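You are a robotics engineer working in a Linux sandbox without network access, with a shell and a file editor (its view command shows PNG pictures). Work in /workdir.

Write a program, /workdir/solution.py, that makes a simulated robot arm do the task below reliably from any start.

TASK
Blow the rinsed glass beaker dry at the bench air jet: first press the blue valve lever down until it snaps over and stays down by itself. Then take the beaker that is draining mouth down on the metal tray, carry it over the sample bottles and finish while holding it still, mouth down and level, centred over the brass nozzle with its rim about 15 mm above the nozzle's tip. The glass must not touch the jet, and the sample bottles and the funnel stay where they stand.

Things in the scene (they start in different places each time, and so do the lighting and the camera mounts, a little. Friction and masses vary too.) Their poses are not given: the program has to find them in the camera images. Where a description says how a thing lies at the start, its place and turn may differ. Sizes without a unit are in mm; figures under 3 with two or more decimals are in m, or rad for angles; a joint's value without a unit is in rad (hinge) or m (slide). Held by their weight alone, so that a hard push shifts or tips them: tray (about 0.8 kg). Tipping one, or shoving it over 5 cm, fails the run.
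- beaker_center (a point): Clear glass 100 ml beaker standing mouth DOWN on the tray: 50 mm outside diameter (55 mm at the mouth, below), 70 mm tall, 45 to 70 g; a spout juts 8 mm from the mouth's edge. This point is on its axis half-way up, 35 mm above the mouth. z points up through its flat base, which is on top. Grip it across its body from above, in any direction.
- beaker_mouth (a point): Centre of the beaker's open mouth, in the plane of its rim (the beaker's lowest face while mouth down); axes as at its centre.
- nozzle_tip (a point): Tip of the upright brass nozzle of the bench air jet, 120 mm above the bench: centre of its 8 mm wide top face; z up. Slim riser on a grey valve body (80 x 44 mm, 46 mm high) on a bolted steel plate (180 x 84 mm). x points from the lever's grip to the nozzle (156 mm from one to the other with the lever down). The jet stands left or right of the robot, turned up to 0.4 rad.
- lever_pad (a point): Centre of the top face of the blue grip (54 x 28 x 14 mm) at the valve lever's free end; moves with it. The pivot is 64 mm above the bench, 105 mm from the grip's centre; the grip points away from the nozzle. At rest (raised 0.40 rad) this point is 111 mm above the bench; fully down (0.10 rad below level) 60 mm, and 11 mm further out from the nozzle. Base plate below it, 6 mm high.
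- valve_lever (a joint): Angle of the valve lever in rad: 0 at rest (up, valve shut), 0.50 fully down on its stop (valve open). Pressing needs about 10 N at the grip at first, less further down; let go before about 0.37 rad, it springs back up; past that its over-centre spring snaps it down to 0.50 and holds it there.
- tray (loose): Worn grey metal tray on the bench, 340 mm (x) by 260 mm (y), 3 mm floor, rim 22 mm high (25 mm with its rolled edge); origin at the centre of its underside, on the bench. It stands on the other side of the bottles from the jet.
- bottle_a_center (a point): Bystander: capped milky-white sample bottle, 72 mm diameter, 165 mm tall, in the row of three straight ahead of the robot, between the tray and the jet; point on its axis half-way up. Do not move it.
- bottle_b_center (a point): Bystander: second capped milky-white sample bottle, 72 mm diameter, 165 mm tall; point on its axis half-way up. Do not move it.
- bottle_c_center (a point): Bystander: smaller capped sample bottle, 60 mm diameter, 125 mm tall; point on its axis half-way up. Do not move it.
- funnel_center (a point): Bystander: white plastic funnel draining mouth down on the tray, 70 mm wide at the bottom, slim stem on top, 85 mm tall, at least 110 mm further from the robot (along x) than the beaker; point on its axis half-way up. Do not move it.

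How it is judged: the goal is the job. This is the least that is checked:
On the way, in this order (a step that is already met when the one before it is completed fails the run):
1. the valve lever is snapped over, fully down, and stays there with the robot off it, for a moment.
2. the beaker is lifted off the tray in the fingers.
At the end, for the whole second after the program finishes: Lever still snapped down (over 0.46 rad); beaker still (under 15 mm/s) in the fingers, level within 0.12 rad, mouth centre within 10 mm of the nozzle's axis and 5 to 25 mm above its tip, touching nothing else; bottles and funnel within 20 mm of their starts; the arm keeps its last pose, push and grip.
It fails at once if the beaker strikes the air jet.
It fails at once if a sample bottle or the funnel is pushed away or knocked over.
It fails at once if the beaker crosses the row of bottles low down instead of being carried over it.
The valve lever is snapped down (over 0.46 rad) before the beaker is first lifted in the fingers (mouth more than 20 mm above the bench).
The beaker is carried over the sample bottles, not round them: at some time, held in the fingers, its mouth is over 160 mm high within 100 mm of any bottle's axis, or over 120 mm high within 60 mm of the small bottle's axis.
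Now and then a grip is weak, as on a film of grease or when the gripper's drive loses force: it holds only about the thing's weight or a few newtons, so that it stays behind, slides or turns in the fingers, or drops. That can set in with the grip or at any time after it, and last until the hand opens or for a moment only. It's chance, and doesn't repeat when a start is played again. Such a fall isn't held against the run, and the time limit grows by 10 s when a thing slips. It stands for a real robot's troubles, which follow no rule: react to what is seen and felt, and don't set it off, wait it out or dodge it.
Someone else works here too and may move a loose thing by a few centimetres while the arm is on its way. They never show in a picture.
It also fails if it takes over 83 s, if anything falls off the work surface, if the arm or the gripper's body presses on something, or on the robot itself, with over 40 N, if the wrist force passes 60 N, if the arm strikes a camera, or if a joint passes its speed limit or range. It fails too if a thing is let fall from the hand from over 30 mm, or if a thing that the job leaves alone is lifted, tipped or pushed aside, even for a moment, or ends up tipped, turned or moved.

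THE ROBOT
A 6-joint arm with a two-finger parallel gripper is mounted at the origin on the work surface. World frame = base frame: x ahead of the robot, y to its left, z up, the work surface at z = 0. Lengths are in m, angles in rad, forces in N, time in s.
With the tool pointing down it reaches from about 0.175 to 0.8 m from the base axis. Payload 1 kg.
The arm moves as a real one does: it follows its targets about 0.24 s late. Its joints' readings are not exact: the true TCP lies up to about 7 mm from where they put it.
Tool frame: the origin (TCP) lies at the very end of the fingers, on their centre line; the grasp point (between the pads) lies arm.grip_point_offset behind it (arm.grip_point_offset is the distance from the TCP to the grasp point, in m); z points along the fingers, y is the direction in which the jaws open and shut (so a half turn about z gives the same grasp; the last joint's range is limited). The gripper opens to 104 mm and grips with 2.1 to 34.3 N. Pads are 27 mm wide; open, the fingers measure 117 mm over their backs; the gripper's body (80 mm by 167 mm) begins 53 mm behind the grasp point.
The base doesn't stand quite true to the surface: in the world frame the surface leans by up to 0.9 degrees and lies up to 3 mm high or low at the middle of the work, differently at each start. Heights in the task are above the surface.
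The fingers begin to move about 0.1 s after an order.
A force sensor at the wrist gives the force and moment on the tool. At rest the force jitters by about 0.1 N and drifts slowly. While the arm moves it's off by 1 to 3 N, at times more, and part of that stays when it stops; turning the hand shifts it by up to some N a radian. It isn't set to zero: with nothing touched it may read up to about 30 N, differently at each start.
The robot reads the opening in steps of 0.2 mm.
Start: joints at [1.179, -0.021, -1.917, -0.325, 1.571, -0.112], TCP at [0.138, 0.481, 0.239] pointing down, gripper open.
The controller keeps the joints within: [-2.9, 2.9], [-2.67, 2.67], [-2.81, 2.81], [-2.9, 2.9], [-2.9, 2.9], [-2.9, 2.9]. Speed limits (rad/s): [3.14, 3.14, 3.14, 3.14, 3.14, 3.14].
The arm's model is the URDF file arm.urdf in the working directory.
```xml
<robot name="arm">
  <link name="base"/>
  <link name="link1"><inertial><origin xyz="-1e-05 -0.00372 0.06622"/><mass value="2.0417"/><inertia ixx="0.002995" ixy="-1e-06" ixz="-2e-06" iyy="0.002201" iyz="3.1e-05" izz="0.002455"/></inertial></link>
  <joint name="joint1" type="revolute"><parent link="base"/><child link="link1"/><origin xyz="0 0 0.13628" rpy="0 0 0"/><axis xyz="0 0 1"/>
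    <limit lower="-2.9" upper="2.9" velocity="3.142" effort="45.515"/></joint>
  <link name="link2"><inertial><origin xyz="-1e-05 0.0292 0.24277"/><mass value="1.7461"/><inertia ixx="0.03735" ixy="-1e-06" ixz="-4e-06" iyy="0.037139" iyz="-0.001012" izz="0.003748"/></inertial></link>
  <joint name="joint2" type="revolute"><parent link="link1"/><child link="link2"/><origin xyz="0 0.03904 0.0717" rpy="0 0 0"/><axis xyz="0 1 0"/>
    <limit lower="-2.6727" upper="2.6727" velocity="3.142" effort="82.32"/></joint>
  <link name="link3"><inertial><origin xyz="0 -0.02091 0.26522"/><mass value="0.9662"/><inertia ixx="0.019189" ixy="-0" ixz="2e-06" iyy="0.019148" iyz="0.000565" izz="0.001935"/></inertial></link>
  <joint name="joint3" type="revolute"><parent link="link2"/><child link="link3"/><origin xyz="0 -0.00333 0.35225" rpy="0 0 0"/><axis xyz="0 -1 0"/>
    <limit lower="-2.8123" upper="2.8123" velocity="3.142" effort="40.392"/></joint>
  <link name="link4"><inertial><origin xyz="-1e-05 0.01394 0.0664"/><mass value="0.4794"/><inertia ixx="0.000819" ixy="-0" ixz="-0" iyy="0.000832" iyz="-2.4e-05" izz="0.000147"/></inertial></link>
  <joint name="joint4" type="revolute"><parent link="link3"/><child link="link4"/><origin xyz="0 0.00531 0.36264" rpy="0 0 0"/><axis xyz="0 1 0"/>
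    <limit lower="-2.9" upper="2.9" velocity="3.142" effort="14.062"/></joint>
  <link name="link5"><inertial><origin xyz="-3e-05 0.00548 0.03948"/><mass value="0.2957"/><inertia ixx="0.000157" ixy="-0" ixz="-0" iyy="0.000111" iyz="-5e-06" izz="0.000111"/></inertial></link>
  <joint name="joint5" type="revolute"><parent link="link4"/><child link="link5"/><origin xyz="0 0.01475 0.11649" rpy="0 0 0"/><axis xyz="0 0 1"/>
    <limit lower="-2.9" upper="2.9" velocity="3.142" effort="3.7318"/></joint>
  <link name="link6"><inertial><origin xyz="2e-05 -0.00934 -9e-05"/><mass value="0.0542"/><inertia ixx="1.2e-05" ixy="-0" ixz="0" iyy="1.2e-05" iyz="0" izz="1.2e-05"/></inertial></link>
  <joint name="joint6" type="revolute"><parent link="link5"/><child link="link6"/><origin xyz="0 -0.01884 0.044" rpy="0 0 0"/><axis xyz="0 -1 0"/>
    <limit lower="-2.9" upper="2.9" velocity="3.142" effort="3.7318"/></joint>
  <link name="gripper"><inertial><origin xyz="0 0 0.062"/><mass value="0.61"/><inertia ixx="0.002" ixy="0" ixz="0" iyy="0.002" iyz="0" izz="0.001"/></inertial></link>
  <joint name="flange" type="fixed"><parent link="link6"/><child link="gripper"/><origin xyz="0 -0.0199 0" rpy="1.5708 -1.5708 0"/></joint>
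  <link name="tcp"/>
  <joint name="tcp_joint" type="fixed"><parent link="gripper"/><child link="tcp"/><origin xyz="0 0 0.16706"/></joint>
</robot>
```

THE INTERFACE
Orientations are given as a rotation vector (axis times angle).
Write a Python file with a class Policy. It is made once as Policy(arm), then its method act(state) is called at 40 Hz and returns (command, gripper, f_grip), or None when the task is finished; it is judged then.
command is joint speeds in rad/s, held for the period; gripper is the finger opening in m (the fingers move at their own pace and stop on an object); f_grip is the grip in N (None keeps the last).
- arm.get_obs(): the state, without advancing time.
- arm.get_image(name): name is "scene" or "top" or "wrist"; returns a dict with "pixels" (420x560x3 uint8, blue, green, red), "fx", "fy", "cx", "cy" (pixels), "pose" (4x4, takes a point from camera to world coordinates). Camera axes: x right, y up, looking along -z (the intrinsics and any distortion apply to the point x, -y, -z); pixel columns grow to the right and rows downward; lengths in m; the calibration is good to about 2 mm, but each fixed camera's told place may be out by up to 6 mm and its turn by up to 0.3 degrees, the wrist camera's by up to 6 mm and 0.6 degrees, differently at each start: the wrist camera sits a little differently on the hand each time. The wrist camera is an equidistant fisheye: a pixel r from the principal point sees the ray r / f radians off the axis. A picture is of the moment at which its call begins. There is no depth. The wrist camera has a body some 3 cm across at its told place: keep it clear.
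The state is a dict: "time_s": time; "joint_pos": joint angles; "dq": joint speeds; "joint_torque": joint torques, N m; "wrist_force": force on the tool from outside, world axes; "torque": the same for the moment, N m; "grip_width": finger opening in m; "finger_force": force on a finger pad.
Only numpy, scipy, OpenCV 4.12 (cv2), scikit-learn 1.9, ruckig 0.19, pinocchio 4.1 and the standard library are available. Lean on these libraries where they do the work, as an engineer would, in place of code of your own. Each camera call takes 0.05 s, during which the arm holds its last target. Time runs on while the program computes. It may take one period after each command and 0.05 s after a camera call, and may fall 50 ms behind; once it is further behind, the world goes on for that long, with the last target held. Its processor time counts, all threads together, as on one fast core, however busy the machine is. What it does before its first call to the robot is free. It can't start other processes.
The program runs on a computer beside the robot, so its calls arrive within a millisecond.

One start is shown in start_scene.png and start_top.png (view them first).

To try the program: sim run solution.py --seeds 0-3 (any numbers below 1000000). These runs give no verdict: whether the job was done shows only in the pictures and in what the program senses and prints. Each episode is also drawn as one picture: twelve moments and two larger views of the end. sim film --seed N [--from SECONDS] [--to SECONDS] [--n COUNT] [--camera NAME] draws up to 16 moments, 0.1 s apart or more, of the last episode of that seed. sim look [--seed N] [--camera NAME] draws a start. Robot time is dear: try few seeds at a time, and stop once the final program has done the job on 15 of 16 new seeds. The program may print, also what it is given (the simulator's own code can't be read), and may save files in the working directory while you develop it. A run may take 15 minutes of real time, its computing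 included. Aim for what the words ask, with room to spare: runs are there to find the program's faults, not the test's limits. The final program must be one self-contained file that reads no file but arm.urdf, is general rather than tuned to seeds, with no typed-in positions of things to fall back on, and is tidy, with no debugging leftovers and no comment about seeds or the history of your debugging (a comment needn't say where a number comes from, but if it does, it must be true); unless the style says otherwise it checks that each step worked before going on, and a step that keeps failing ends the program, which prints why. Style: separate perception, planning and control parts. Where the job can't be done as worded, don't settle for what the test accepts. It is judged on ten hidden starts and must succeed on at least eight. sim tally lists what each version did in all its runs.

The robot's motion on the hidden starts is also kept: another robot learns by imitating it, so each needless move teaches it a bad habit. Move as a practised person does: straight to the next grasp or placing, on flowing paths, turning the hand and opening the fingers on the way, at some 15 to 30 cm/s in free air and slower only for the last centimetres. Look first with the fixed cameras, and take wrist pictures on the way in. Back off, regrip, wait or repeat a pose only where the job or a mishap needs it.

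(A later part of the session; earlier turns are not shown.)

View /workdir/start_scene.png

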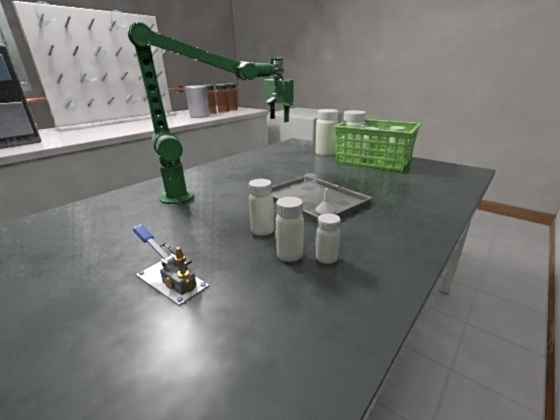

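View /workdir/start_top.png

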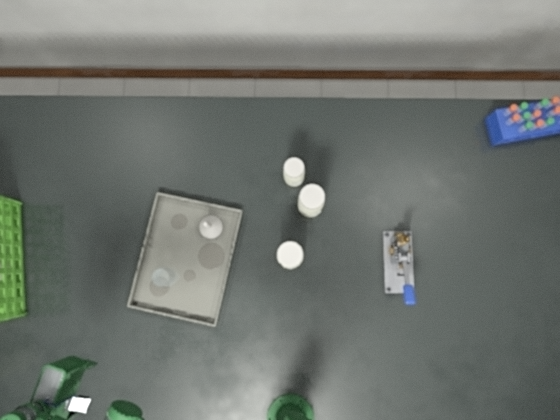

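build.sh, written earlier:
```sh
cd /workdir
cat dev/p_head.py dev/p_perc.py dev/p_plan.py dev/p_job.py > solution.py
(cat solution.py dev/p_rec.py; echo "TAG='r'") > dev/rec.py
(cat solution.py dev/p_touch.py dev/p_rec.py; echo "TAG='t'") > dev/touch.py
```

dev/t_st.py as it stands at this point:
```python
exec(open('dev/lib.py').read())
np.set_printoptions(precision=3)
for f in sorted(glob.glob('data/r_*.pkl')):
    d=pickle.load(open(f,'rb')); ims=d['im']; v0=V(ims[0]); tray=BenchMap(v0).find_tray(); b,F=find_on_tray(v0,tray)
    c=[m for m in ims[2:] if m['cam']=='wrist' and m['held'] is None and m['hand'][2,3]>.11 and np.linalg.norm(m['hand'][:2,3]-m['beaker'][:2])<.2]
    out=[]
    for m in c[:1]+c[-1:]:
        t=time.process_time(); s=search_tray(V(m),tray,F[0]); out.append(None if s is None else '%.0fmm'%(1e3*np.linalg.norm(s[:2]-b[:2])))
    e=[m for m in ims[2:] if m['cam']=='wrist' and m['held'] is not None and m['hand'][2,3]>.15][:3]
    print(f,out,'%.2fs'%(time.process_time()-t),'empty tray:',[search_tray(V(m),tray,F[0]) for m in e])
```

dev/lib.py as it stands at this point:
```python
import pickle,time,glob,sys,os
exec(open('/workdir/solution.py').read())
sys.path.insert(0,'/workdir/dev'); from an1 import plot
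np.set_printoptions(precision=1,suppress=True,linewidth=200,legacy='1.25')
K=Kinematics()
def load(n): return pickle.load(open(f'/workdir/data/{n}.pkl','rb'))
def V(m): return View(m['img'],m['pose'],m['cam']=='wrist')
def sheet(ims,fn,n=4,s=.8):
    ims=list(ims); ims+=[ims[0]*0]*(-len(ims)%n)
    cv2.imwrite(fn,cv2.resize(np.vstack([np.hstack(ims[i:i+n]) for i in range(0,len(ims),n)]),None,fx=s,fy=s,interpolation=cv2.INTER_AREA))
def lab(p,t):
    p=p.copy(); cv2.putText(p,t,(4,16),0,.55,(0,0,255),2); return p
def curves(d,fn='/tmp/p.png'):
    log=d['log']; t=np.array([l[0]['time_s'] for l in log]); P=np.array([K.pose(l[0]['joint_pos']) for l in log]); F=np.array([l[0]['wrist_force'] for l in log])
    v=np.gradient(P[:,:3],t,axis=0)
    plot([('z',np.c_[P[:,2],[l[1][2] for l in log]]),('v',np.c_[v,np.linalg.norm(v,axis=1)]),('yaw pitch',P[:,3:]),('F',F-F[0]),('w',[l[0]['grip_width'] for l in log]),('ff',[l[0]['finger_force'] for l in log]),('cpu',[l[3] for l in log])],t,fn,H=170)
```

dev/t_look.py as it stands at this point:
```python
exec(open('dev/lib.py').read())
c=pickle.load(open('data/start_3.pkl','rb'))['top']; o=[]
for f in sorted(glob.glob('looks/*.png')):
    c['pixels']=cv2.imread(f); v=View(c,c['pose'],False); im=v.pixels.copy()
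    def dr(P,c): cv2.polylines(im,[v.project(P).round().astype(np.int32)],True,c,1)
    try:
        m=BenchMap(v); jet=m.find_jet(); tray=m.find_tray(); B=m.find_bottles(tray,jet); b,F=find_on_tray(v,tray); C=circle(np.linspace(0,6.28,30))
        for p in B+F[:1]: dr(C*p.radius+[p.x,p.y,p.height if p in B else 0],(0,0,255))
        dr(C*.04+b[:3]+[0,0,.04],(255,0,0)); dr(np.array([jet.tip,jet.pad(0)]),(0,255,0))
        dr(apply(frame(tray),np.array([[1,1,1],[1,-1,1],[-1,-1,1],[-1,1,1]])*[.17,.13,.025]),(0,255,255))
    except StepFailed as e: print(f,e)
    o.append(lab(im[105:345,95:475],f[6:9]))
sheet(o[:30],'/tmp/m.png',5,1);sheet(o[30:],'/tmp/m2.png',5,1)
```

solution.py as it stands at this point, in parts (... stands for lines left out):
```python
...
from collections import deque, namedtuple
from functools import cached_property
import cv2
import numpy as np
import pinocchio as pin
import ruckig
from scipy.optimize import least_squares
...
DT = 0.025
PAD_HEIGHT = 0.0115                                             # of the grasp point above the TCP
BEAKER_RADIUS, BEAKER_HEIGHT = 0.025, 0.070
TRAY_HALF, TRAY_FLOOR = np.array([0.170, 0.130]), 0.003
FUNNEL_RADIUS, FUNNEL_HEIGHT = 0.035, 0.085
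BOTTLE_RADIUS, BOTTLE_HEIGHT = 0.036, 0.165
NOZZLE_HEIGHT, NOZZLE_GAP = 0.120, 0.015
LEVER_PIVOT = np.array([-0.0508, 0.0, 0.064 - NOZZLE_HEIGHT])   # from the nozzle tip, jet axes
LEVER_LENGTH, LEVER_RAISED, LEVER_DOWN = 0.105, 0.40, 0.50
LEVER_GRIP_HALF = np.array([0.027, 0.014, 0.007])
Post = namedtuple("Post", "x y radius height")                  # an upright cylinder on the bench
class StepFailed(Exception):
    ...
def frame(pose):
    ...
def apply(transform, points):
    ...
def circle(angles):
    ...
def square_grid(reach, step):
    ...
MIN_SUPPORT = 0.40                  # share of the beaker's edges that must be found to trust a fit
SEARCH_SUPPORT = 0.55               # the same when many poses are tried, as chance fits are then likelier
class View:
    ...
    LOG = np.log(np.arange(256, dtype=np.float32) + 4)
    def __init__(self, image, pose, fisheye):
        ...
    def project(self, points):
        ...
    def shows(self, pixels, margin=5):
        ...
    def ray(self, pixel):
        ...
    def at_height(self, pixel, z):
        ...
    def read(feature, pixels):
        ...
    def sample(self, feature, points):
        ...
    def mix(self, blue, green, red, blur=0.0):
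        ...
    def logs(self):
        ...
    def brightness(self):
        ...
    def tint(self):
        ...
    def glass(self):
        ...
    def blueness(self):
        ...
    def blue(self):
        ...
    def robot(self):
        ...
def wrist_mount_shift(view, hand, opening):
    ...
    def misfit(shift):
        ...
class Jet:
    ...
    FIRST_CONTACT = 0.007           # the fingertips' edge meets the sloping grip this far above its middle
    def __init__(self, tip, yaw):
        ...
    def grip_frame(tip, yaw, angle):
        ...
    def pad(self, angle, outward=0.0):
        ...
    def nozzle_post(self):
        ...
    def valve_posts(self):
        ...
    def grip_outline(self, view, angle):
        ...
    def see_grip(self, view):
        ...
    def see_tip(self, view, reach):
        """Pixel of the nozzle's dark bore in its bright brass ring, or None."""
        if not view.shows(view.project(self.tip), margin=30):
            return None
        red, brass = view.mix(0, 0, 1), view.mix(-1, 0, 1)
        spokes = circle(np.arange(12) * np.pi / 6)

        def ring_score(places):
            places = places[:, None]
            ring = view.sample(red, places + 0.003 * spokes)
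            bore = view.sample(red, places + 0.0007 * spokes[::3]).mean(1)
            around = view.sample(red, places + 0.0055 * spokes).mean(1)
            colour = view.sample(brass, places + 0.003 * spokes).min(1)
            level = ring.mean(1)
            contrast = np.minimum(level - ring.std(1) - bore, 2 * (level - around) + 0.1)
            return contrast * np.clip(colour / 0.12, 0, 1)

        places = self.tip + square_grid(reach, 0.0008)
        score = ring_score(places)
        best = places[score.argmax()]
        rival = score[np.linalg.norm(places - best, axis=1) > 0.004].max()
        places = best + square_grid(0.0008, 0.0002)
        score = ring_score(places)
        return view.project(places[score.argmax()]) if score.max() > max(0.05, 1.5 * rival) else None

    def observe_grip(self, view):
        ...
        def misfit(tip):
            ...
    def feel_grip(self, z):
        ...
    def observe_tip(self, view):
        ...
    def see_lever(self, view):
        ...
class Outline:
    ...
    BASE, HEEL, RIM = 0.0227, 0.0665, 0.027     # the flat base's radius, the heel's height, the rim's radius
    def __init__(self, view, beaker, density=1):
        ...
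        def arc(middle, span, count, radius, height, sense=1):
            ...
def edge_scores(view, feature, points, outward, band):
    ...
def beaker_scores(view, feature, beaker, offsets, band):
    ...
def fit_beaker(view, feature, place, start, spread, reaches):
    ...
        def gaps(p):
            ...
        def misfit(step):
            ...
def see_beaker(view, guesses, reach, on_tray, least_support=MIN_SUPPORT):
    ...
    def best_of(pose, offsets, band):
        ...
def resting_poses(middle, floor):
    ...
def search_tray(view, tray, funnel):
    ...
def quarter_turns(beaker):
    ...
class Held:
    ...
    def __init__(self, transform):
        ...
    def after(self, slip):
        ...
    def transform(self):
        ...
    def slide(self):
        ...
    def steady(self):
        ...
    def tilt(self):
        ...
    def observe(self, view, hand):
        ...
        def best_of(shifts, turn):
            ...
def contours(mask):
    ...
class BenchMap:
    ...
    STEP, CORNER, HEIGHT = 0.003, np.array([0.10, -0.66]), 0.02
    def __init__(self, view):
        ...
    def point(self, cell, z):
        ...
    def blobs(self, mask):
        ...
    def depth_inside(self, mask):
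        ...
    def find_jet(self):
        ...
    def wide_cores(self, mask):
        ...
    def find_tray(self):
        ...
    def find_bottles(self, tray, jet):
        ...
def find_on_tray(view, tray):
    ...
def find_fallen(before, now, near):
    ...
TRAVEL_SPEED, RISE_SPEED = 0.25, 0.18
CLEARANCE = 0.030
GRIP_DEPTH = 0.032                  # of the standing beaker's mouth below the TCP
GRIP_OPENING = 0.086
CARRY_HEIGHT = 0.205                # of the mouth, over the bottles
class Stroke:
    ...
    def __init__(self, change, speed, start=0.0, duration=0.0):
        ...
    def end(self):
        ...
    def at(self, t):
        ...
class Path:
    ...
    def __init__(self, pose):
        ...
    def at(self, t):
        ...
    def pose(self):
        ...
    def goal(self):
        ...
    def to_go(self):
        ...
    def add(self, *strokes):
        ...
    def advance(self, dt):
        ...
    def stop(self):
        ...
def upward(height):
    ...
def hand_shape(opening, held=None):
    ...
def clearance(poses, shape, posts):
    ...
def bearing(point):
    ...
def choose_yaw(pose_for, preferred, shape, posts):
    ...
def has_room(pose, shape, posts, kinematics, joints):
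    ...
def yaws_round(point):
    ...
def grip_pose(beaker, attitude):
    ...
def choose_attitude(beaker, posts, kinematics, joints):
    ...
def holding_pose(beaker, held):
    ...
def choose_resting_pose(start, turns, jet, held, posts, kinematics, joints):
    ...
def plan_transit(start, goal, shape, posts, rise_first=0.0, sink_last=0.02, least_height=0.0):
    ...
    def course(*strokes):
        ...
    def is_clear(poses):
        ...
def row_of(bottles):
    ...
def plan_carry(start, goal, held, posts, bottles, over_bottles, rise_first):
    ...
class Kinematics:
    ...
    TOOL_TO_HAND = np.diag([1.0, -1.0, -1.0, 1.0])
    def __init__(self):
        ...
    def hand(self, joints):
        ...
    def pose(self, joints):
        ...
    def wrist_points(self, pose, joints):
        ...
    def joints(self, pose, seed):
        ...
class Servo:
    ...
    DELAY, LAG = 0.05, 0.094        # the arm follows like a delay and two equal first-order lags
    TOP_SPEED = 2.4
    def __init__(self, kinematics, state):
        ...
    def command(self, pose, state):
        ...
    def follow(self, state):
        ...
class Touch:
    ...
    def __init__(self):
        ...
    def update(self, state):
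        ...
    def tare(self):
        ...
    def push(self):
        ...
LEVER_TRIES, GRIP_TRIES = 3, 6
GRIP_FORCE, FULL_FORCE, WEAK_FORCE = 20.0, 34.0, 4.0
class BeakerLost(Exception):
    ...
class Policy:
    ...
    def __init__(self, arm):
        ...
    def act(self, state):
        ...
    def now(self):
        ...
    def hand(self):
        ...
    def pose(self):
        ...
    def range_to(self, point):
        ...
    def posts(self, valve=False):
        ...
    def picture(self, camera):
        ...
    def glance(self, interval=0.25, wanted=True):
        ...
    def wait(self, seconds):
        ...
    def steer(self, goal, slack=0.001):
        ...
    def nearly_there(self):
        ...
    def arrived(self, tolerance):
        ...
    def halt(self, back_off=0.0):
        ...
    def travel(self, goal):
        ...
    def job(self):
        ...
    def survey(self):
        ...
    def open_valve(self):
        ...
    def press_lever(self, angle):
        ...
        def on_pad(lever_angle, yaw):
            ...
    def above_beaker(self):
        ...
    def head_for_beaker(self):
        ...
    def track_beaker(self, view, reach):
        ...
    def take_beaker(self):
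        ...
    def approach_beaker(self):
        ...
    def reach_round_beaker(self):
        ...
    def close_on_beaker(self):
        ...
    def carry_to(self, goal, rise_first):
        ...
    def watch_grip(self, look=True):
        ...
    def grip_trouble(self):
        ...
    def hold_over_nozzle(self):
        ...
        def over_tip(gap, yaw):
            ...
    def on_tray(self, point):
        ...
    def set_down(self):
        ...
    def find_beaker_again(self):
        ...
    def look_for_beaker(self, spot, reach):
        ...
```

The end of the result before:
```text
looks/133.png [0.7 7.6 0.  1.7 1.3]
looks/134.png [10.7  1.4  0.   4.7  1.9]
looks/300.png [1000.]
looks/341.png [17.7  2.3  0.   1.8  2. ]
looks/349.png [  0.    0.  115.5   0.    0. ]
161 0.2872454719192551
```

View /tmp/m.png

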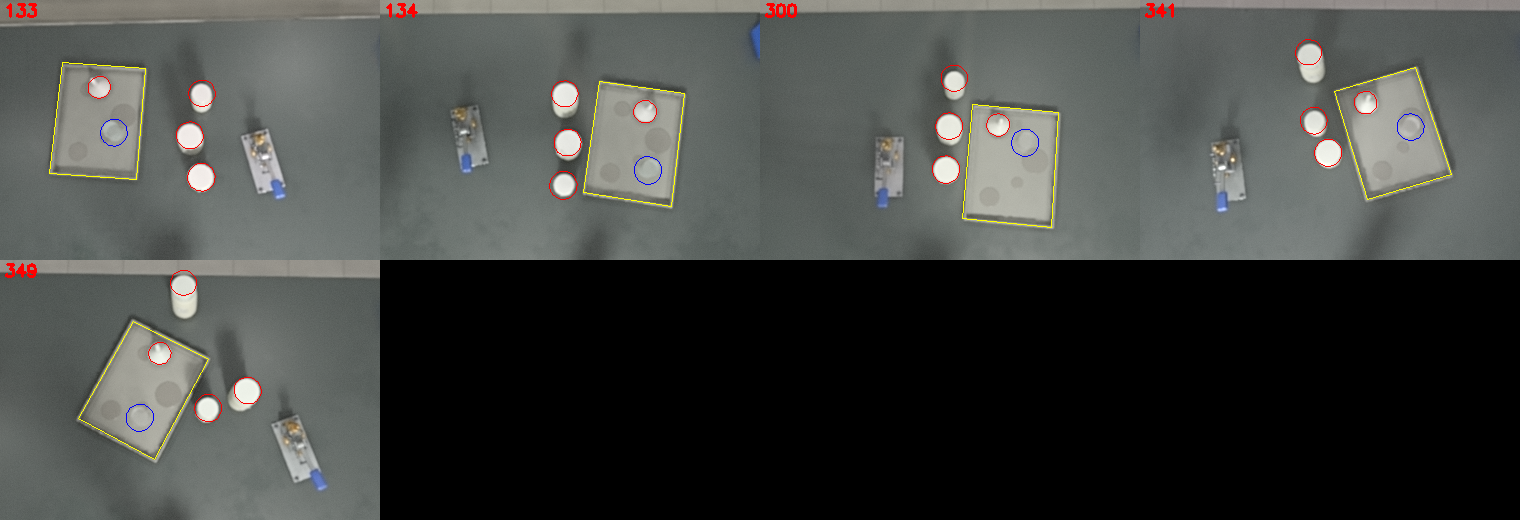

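```bash
cd /workdir && python3 dev/t_plan.py > /tmp/plan.txt 2>&1; wc -l /tmp/plan.txt; grep -c "IK!" /tmp/plan.txt; python3 - <<'E'
import re
L=open('/tmp/plan.txt').read().splitlines()
r=sorted((min(int(x) for x in re.findall(r'(?:cl|end)\s*(-?\d+)',l)),l) for l in L if 'near' in l)
for x in r[:4]: print(x)
print(max(int(re.search(r'near\s*(\d+)',l)[1]) for _,l in r), L[-1][:60])
E
cat dev/rec.py > dev/tmp.py; cat >> dev/tmp.py <<'E'
_f=find_on_tray
def find_on_tray(view,tray):
    b,F=_f(view,tray); b[:2]=apply(frame(tray),np.array([-.135,.09,0]))[:2]; return b,F
E
sim run dev/tmp.py --seeds 210 | grep -v -e printed: -e drawn; sim run solution.py --seeds 210
```

```text
161 /tmp/plan.txt
0
(10, '185 By 0.10 dx 104 lever  0.60 | T3.7 z239 cl 34 dq0.7 end 12 grip -0.15 cl 31 | T2.8 z183 cl 10 dq0.6 | T3.1 z237 cl 31 dq0.5 near 43 legs1 end 60')
(18, '103 By 0.07 dx 165 lever -0.90 | T3.6 z239 cl 30 dq0.7 end 18 grip  0.00 cl 70 | T3.0 z183 cl 18 dq0.6 | T3.2 z237 cl 34 dq0.7 near 46 legs2 end 73')
(19, '128 By 0.03 dx 72 lever  0.00 | T4.6 z239 cl 74 dq0.8 end 54 grip  0.00 cl 31 | T3.5 z203 cl 29 dq0.5 | T3.7 z237 cl 19 dq0.4 near 39 legs1 end166')
(19, '300 By 0.03 dx 58 lever  0.00 | T2.4 z239 cl 72 dq0.6 end 60 grip  0.75 cl 30 | T3.2 z203 cl 33 dq0.7 | T3.1 z237 cl 19 dq0.5 near 39 legs1 end 74')
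66 359 By 0.04 dx 72 lever  0.00 | T3.9 z239 cl 73 dq0.8 end 64
seed 210: ran (19.22 s, 0.19 s of it while the program computed)
  peaks (forces smoothed over 0.04 s; joint_speed as a share of its limit): {'wrist_N': 10.66, 'joint_speed': 0.32}
    9.3 s: the beaker is not in sight; looking for the beaker.
    The nozzle's tip was not sighted; its place is taken from the lever's.
    mouth-tip mm [ 0.  -0.8 15.5] tilt 0.001 slip [-0.1  0.   0.1 -0.2] tipz 118.5 n 0 over True minF 20.0
    top->last beaker mm [231. -65.] miss 0 force 20.0
    saved r_1609 end 17.77
1 run
seed 210: ran (16.42 s, 0.05 s of it while the program computed)
  peaks (forces smoothed over 0.04 s; joint_speed as a share of its limit): {'wrist_N': 10.66, 'joint_speed': 0.32}
  printed:
    The nozzle's tip was not sighted; its place is taken from the lever's.
seed 210 drawn, picture: /workdir/pics/film_77_210.png
1 run
```

```bash
cd /workdir && cat > dev/t_tip.py <<'E'
src=open('solution.py').read().replace("        return view.project(places[score.argmax()]) if score.max()","        self.dbg=(score.max(),rival,places[score.argmax()]-self.tip)\n        return view.project(places[score.argmax()]) if score.max()")
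exec(open('dev/lib.py').read().replace("exec(open('/workdir/solution.py').read())","exec(src)"))
d=load('r_1609'); o=[]
for m in d['im']:
    if m['cam']=='wrist' and m['held'] is not None and np.linalg.norm(m['hand'][:2,3]-m['tip'][:2])<.12:
        v=V(m); j=Jet(m['tip'],0); r=j.see_tip(v,.018); u=v.project(m['tip']).astype(int)
        if hasattr(j,'dbg'): print('%.1f %.3f %.3f'%(m['t'],*j.dbg[:2]),j.dbg[2]*1e3,r)
        c=cv2.resize(cv2.getRectSubPix(v.pixels,(70,70),tuple(map(float,u))),None,fx=5,fy=5,interpolation=cv2.INTER_CUBIC); cv2.drawMarker(c,(175,175),(0,0,255),0,8); o.append(c)
sheet(o,'/tmp/m.png',4,1)
E
python3 dev/t_tip.py
```

View /tmp/m.png

```text
16.5 0.038 0.017 [0.4 2.4 0. ] None
16.8 0.049 0.037 [0.2 3.4 0. ] None
17.0 0.046 0.021 [ 9.  -3.6  0. ] None
17.3 0.013 0.004 [9.6 0.8 0. ] None
17.5 -0.000 -0.000 [-18.8 -18.8   0. ] None
17.8 0.072 0.053 [16.8  5.8  0. ] None
```

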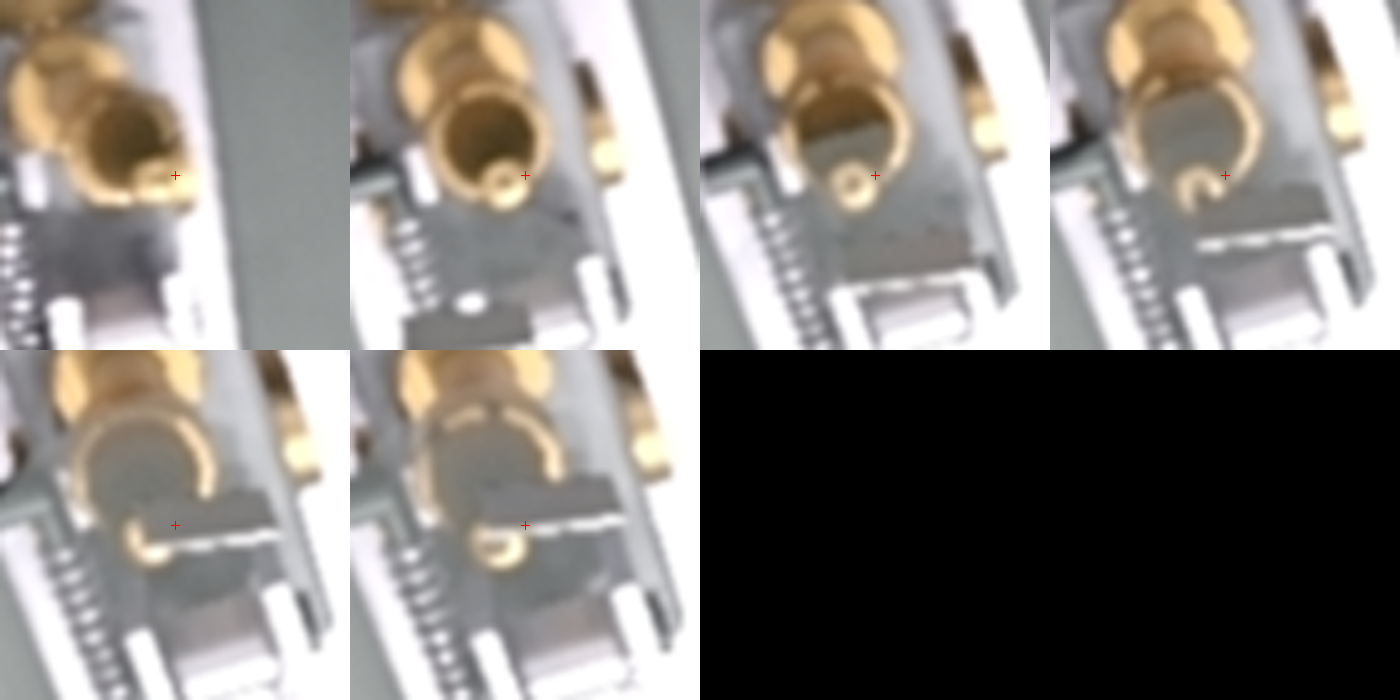

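```bash
cd /workdir && cat > dev/t_tip2.py <<'E'
exec(open('dev/lib.py').read())
src=open('solution.py').read()
data=[]
for f in sorted(glob.glob('data/[rdlm]_*.pkl')):
    d=pickle.load(open(f,'rb')); ims=[m for m in d['im'][2:] if m['cam']=='wrist' and m['held'] is not None and m['tip'] is not None and m['op']==0]
    if not ims: continue
    tip=np.copy(d['im'][-1]['tip'])
    if '1609' in f: tip+=[0.0002,.0034,0]
    if np.linalg.norm(ims[-1]['hand'][:2,3]-tip[:2])>.01: continue
    data.append((f[5:11],tip,[V(m) for m in ims if np.linalg.norm(m['hand'][:2,3]-tip[:2])<.12 and m['t']>ims[-1]['t']-4]))
A='colour = view.sample(brass, places + 0.003 * spokes).min(1)'; R='red, brass = view.mix(0, 0, 1),'
vs={'now':[], 'mean':[(A,A.replace('.min(1)','.mean(1)')),('colour / 0.12','colour / 0.2')],
 'q25':[(A,'colour = np.percentile(view.sample(brass, places + 0.003 * spokes),25,axis=1)')],
 'green':[(R,'red, brass = view.mix(0, 1, 0),')],
 'green_q25':[(R,'red, brass = view.mix(0, 1, 0),'),(A,'colour = np.percentile(view.sample(brass, places + 0.003 * spokes),25,axis=1)')],
 'rg':[(R,'red, brass = view.mix(0, .5, .5),')],
 'rg_q25':[(R,'red, brass = view.mix(0, .5, .5),'),(A,'colour = np.percentile(view.sample(brass, places + 0.003 * spokes),25,axis=1)')],
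 'rg_c06':[(R,'red, brass = view.mix(0, .5, .5),'),('colour / 0.12','colour / 0.06')],
 'r27':[('0.003 * spokes','0.0027 * spokes')],
 'rg_r27':[(R,'red, brass = view.mix(0, .5, .5),'),('0.003 * spokes','0.0027 * spokes')],
}
print(len(data),[n for n,_,_ in data])
for n,reps in vs.items():
    s=src
    for a,b in reps: assert a in s; s=s.replace(a,b)
    g={}; exec(s,g); out=[];T=Fa=0
    for name,tip,views in data:
        t=fa=0
        for v in views:
            p=g['Jet'](tip+[.003,-.003,0],0).see_tip(v,.018)
            if p is not None:
                ok=np.linalg.norm(v.at_height(p,tip[2])-tip)<.003; t+=ok; fa+=not ok
        out.append(f'{t}/{fa}'); T+=t; Fa+=fa
    print('%-10s'%n,T,Fa,' '.join(out))
E
python3 dev/t_tip2.py
```

```text
27 ['d_1108', 'd_1665', 'd_2240', 'd_2384', 'd_2513', 'd_3919', 'm_1446', 'r_0560', 'r_1127', 'r_1205', 'r_1342', 'r_1608', 'r_1609', 'r_1626', 'r_1665', 'r_1688', 'r_1750', 'r_1840', 'r_1995', 'r_1998', 'r_2024', 'r_2309', 'r_2384', 'r_2473', 'r_2513', 'r_3792', 'r_3919']
now        141 6 4/0 7/0 6/0 6/0 7/0 5/0 4/0 3/1 6/0 3/1 4/0 5/2 0/2 5/0 6/0 7/0 6/0 7/0 3/0 8/0 6/0 3/0 7/0 5/0 6/0 6/0 6/0
mean       124 16 4/1 7/0 6/0 5/0 7/0 5/0 1/2 2/2 5/0 3/2 4/0 2/2 0/2 5/0 5/0 5/1 6/0 7/0 2/1 7/1 6/0 1/1 6/0 5/1 6/0 6/0 6/0
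q25        133 10 4/1 7/0 6/0 6/0 7/0 5/0 1/2 2/2 6/0 4/1 4/0 2/1 0/2 5/0 6/0 7/0 6/0 7/0 3/0 8/1 6/0 1/0 7/0 5/0 6/0 6/0 6/0
green      141 12 5/2 6/0 6/0 6/0 7/0 5/0 4/0 3/2 6/0 4/2 4/1 5/2 0/2 6/0 6/0 5/0 6/0 7/0 3/1 8/0 5/0 4/0 7/0 5/0 6/0 6/0 6/0
green_q25  136 16 5/2 6/0 6/0 5/0 7/0 5/0 2/2 2/2 6/0 4/2 4/1 4/1 0/3 6/0 6/0 6/0 6/0 7/0 3/1 8/1 5/0 3/0 7/0 5/1 6/0 6/0 6/0
rg         142 8 5/1 7/0 6/0 6/0 7/0 5/0 4/0 3/2 6/0 4/1 4/1 6/2 0/1 6/0 6/0 5/0 6/0 7/0 3/0 8/0 5/0 4/0 7/0 5/0 5/0 6/0 6/0
rg_q25     136 13 5/1 7/0 6/0 5/0 7/0 5/0 2/2 2/3 6/0 4/2 4/1 4/1 0/2 6/0 6/0 6/0 6/0 7/0 3/0 8/1 5/0 2/0 7/0 5/0 6/0 6/0 6/0
rg_c06     140 11 5/1 7/0 6/0 6/0 7/0 5/0 4/0 2/2 6/0 5/1 4/1 3/2 0/2 6/0 6/0 6/0 6/0 7/0 3/0 8/1 5/0 3/0 7/0 5/1 6/0 6/0 6/0
r27        156 6 5/0 7/0 6/0 6/0 7/0 6/0 5/0 4/2 6/0 6/1 4/0 7/1 3/1 6/0 6/0 7/0 6/0 7/0 3/0 8/1 6/0 4/0 7/0 6/0 6/0 6/0 6/0
rg_r27     155 8 5/2 7/0 6/0 6/0 7/0 6/0 5/0 4/2 6/0 5/2 4/0 8/0 3/1 6/0 6/0 6/0 6/0 7/0 3/0 8/1 6/0 4/0 7/0 6/0 6/0 6/0 6/0
```

```bash
cd /workdir && python3 - <<'E'
s=open('dev/t_tip2.py').read(); a=s.index("vs={"); b=s.index("print(len(data)")
s=s[:a]+"""vs={'now':[],'r27':[('0.003 * spokes','0.0027 * spokes')],'r25':[('0.003 * spokes','0.0025 * spokes')],'r23':[('0.003 * spokes','0.0023 * spokes')],
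'r26_5':[('0.003 * spokes','0.0026 * spokes'),('0.0055 * spokes','0.005 * spokes')],
'r26_b':[('0.003 * spokes','0.0026 * spokes'),('0.0007 * spokes','0.0004 * spokes')]}
"""+s[b:]+"""
    E=[]
    for name,tip,views in data:
        for off in ([.003,-.003,0],[-.004,.006,0]):
            j=g['Jet'](tip+off,0)
            for v in views: j.observe_tip(v)
            E.append(np.linalg.norm(j.tip-tip)*1e3 if j.tip_confirmed else -1)
    print('   unconfirmed',E.count(-1),'worst',np.sort(E)[-4:])
"""
exec(s)
E
```

```text
27 ['d_1108', 'd_1665', 'd_2240', 'd_2384', 'd_2513', 'd_3919', 'm_1446', 'r_0560', 'r_1127', 'r_1205', 'r_1342', 'r_1608', 'r_1609', 'r_1626', 'r_1665', 'r_1688', 'r_1750', 'r_1840', 'r_1995', 'r_1998', 'r_2024', 'r_2309', 'r_2384', 'r_2473', 'r_2513', 'r_3792', 'r_3919']
now        141 6 4/0 7/0 6/0 6/0 7/0 5/0 4/0 3/1 6/0 3/1 4/0 5/2 0/2 5/0 6/0 7/0 6/0 7/0 3/0 8/0 6/0 3/0 7/0 5/0 6/0 6/0 6/0
   unconfirmed 2 worst [0.2 0.3 0.3 0.6]
r27        156 6 5/0 7/0 6/0 6/0 7/0 6/0 5/0 4/2 6/0 6/1 4/0 7/1 3/1 6/0 6/0 7/0 6/0 7/0 3/0 8/1 6/0 4/0 7/0 6/0 6/0 6/0 6/0
   unconfirmed 0 worst [0.3 0.3 0.3 0.3]
r25        159 4 5/0 7/0 6/0 6/0 7/0 6/0 6/0 4/2 6/0 6/0 4/0 9/0 3/1 6/0 6/0 7/0 6/0 7/0 3/0 8/1 6/0 4/0 7/0 6/0 6/0 6/0 6/0
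   unconfirmed 0 worst [0.4 0.4 0.4 0.4]
r23        159 4 5/0 7/0 6/0 6/0 7/0 6/0 6/0 4/2 6/0 6/0 4/0 9/0 3/1 6/0 6/0 7/0 6/0 7/0 3/0 8/1 6/0 4/0 7/0 6/0 6/0 6/0 6/0
   unconfirmed 0 worst [0.5 0.5 0.5 0.5]
r26_5      157 5 5/0 7/0 6/0 6/0 7/0 6/0 5/0 4/2 6/0 6/0 4/0 8/0 3/2 6/0 6/0 7/0 6/0 7/0 3/0 8/1 6/0 4/0 7/0 6/0 6/0 6/0 6/0
   unconfirmed 0 worst [0.3 0.3 0.3 0.4]
r26_b      158 5 5/1 7/0 6/0 6/0 7/0 6/0 5/0 4/2 6/0 6/1 4/0 8/0 4/0 6/0 6/0 7/0 6/0 7/0 3/0 8/1 6/0 4/0 7/0 6/0 6/0 6/0 6/0
   unconfirmed 0 worst [0.4 0.4 0.7 0.7]
```

```bash
cd /workdir && sed -i 's/0.003 \* spokes/0.0025 * spokes/' dev/p_perc.py && sh dev/build.sh && grep -n "0.0025 \* spokes" solution.py; awk 'length>122{print FILENAME": "FNR": "length}' solution.py; md5sum solution.py; sim run solution.py --seeds 400-407 | grep -v drawn
```

```text
230:            ring = view.sample(red, places + 0.0025 * spokes)
233:            colour = view.sample(brass, places + 0.0025 * spokes).min(1)
solution.py: 1149: 124
68570772f9302f3b08bf61e2a547fc3c  solution.py
seed 400: ran (16.25 s, 0.05 s of it while the program computed)
  peaks (forces smoothed over 0.04 s; joint_speed as a share of its limit): {'wrist_N': 11.02, 'joint_speed': 0.26}
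seed 401: ran (13.79 s, 0.12 s of it while the program computed)
  peaks (forces smoothed over 0.04 s; joint_speed as a share of its limit): {'wrist_N': 10.67, 'joint_speed': 0.2}
seed 402: ran (13.25 s, 0.05 s of it while the program computed)
  peaks (forces smoothed over 0.04 s; joint_speed as a share of its limit): {'wrist_N': 10.04, 'joint_speed': 0.2}
seed 403: ran (15.3 s)
  peaks (forces smoothed over 0.04 s; joint_speed as a share of its limit): {'wrist_N': 11.37, 'joint_speed': 0.23}
seed 404: ran (15.85 s)
  peaks (forces smoothed over 0.04 s; joint_speed as a share of its limit): {'wrist_N': 11.43, 'joint_speed': 0.27}
seed 405: ran (13.6 s)
  peaks (forces smoothed over 0.04 s; joint_speed as a share of its limit): {'wrist_N': 10.8, 'joint_speed': 0.18}
seed 406: ran (13.9 s, 0.1 s of it while the program computed)
  peaks (forces smoothed over 0.04 s; joint_speed as a share of its limit): {'wrist_N': 11.03, 'joint_speed': 0.16}
seed 407: ran (13.4 s)
  peaks (forces smoothed over 0.04 s; joint_speed as a share of its limit): {'wrist_N': 10.99, 'joint_speed': 0.21}
8 run
```

```bash
cd /workdir && sim run solution.py --seeds 408-415 | grep -v drawn; sim tally | tail -4; python3 - <<'E'
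import cv2,numpy as np,glob
t=[];u=[]
for s in range(400,416):
    f=cv2.imread(glob.glob(f'pics/film_*_{s}.png')[0])
    im=cv2.resize(f[845:1025,230:410],(320,320),interpolation=cv2.INTER_CUBIC); cv2.putText(im,str(s),(5,20),0,.7,(0,255,255),2); t.append(im)
    im=cv2.resize(np.hstack([f[70:190,40:240],f[520:640,940:1140]]),None,fx=1.5,fy=1.5,interpolation=cv2.INTER_CUBIC); cv2.putText(im,str(s),(5,20),0,.7,(0,255,255),2); u.append(im)
cv2.imwrite('/tmp/ends.png',np.vstack([np.hstack(t[i:i+4]) for i in range(0,16,4)]))
u+=[u[0]*0]*2
cv2.imwrite('/tmp/ends2.png',np.vstack([np.hstack(u[i:i+3]) for i in range(0,18,3)]))
E
```

View /tmp/ends.png

View /tmp/ends2.png

```text
seed 408: ran (14.37 s)
  peaks (forces smoothed over 0.04 s; joint_speed as a share of its limit): {'wrist_N': 10.32, 'joint_speed': 0.18}
seed 409: ran (13.65 s)
  peaks (forces smoothed over 0.04 s; joint_speed as a share of its limit): {'wrist_N': 10.85, 'joint_speed': 0.19}
seed 410: ran (13.32 s, 0.05 s of it while the program computed)
  peaks (forces smoothed over 0.04 s; joint_speed as a share of its limit): {'wrist_N': 11.24, 'joint_speed': 0.22}
seed 411: ran (13.7 s)
  peaks (forces smoothed over 0.04 s; joint_speed as a share of its limit): {'wrist_N': 10.44, 'joint_speed': 0.23}
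seed 412: ran (13.32 s)
  peaks (forces smoothed over 0.04 s; joint_speed as a share of its limit): {'wrist_N': 10.59, 'joint_speed': 0.23}
seed 413: ran (14.62 s)
  peaks (forces smoothed over 0.04 s; joint_speed as a share of its limit): {'wrist_N': 10.73, 'joint_speed': 0.18}
seed 414: ran (13.77 s)
  peaks (forces smoothed over 0.04 s; joint_speed as a share of its limit): {'wrist_N': 10.67, 'joint_speed': 0.18}
seed 415: ran (14.25 s)
  peaks (forces smoothed over 0.04 s; joint_speed as a share of its limit): {'wrist_N': 10.56, 'joint_speed': 0.25}
8 run
version 13, solution.py: 16 runs, on seeds 200-215; peak wrist force 12 N, highest fall 0 mm, largest shift of a thing to be left alone 0 mm
version 14, dev/tmp.py: 1 runs, on seeds 210; peak wrist force 11 N, highest fall 0 mm, largest shift of a thing to be left alone 0 mm
version 15, solution.py: 1 runs, on seeds 210; peak wrist force 11 N, highest fall 0 mm, largest shift of a thing to be left alone 0 mm
version 16, solution.py as it stands: 16 runs, on seeds 400-415; peak wrist force 11 N, highest fall 0 mm, largest shift of a thing to be left alone 0 mm
```

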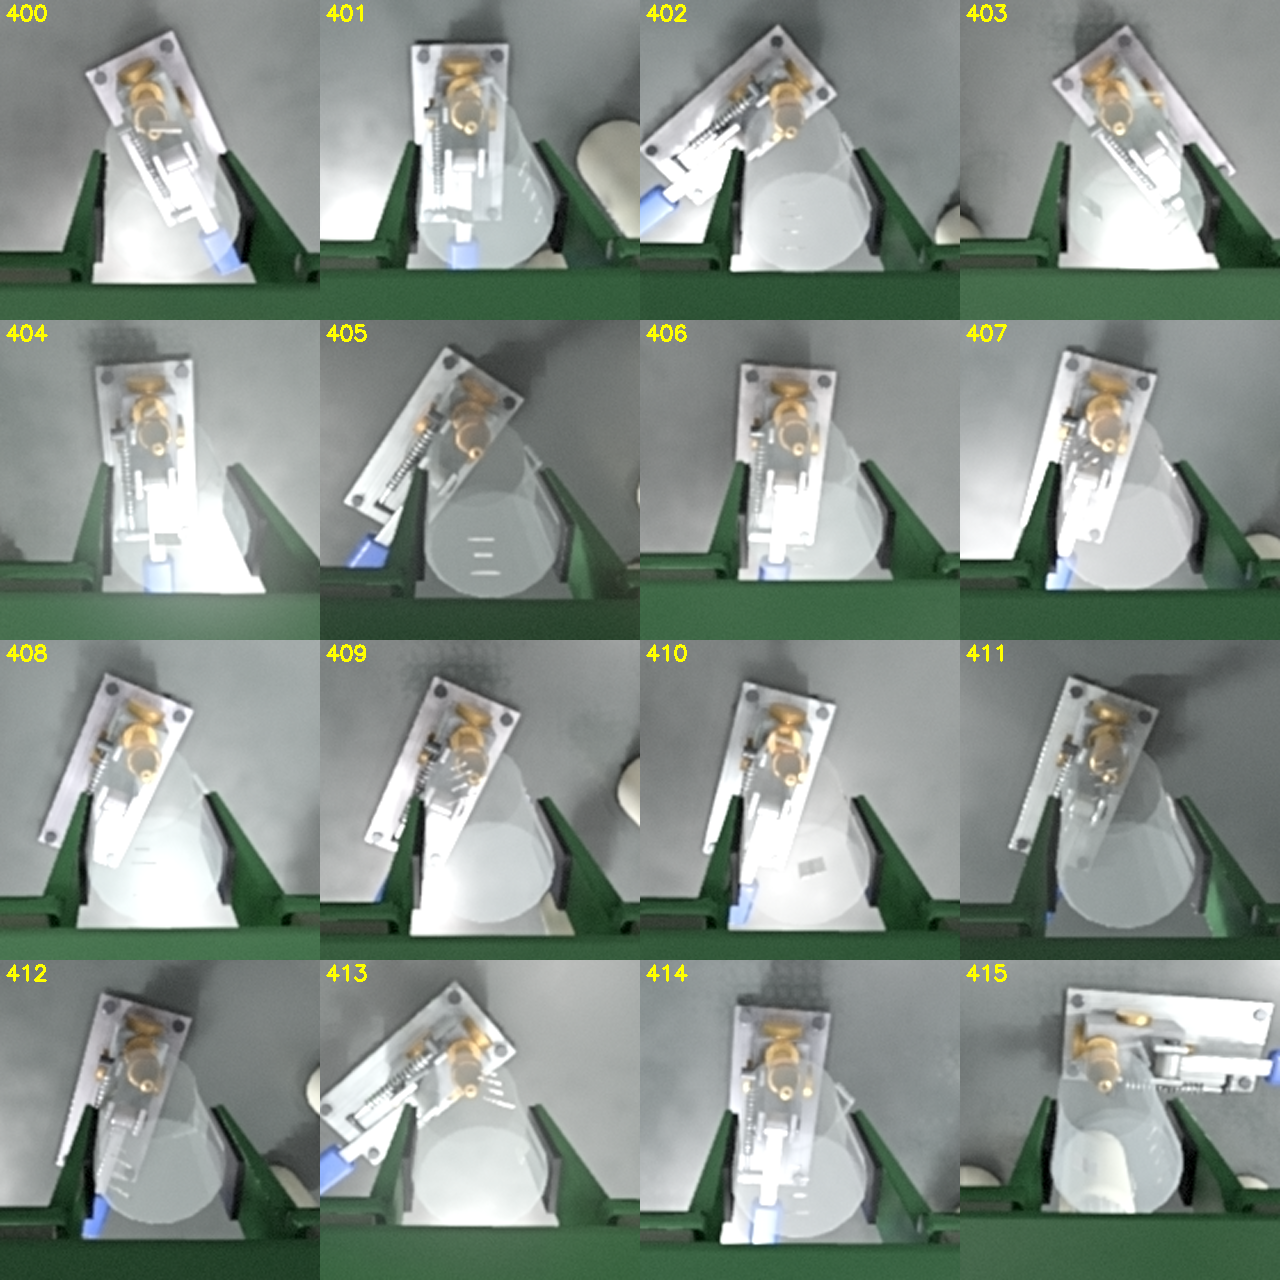

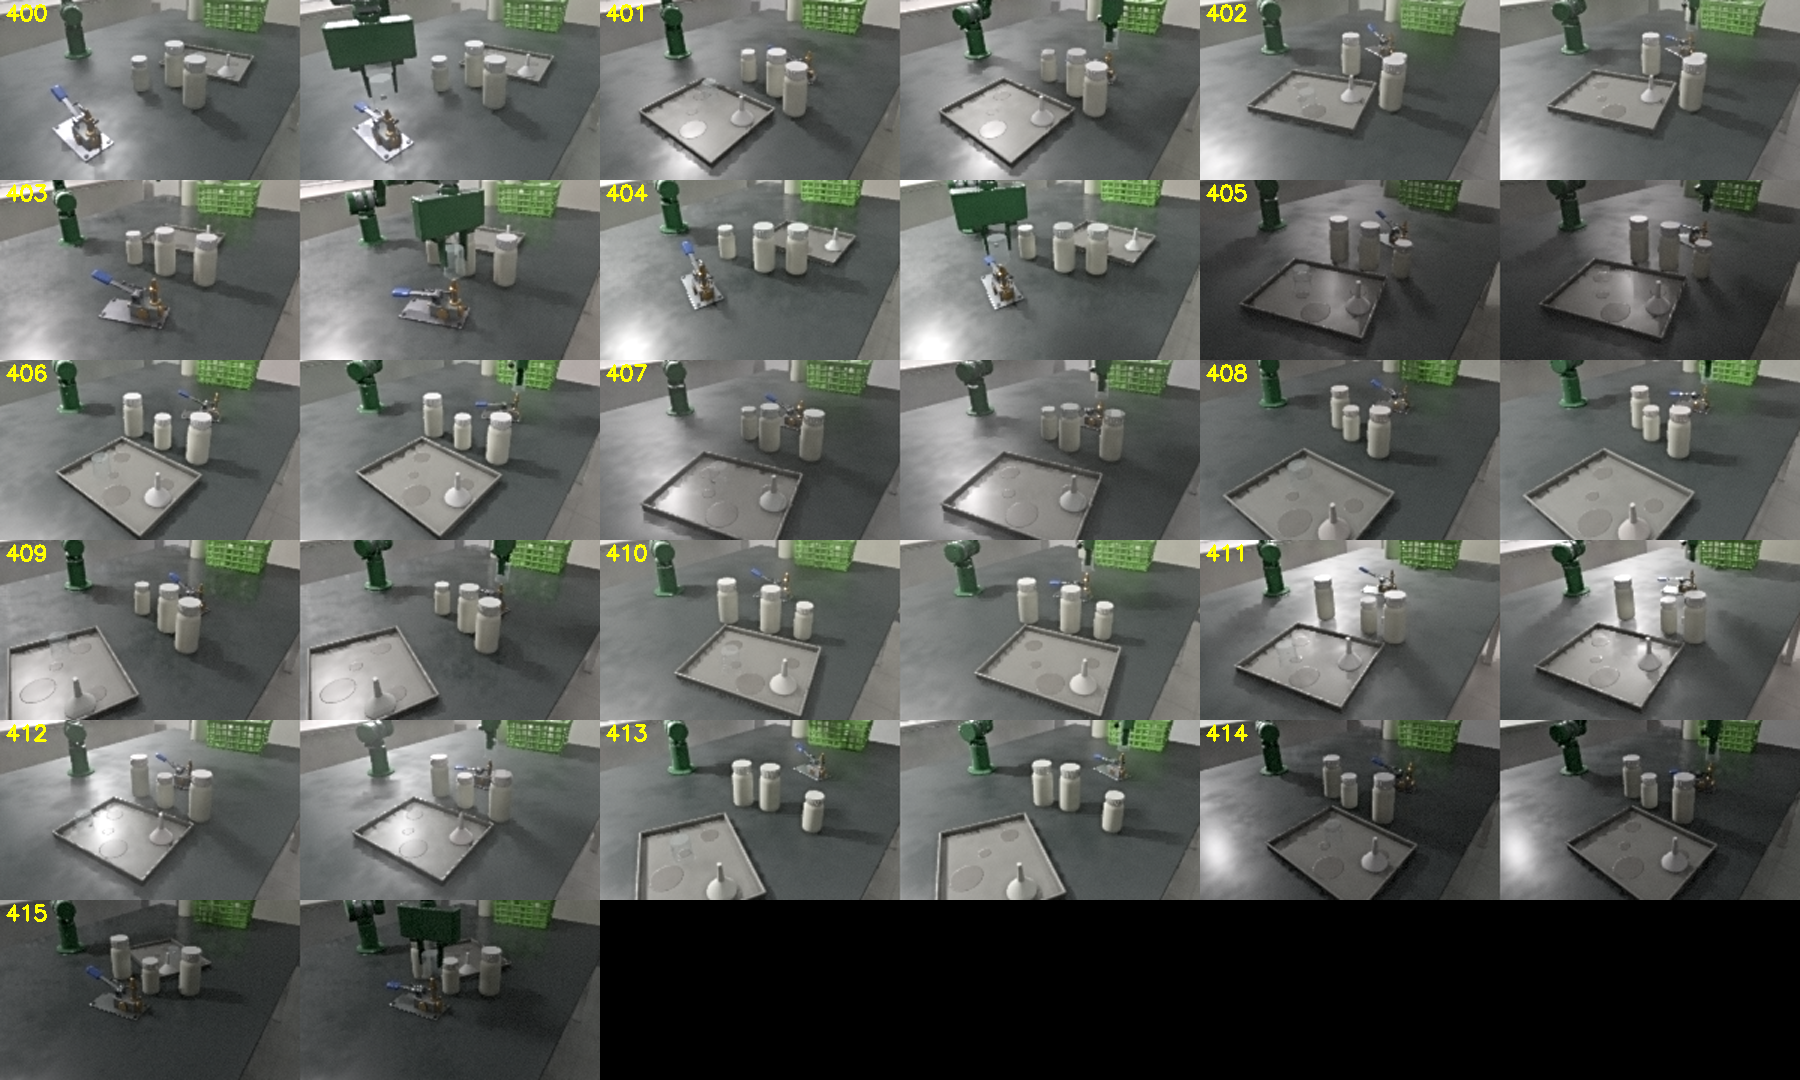

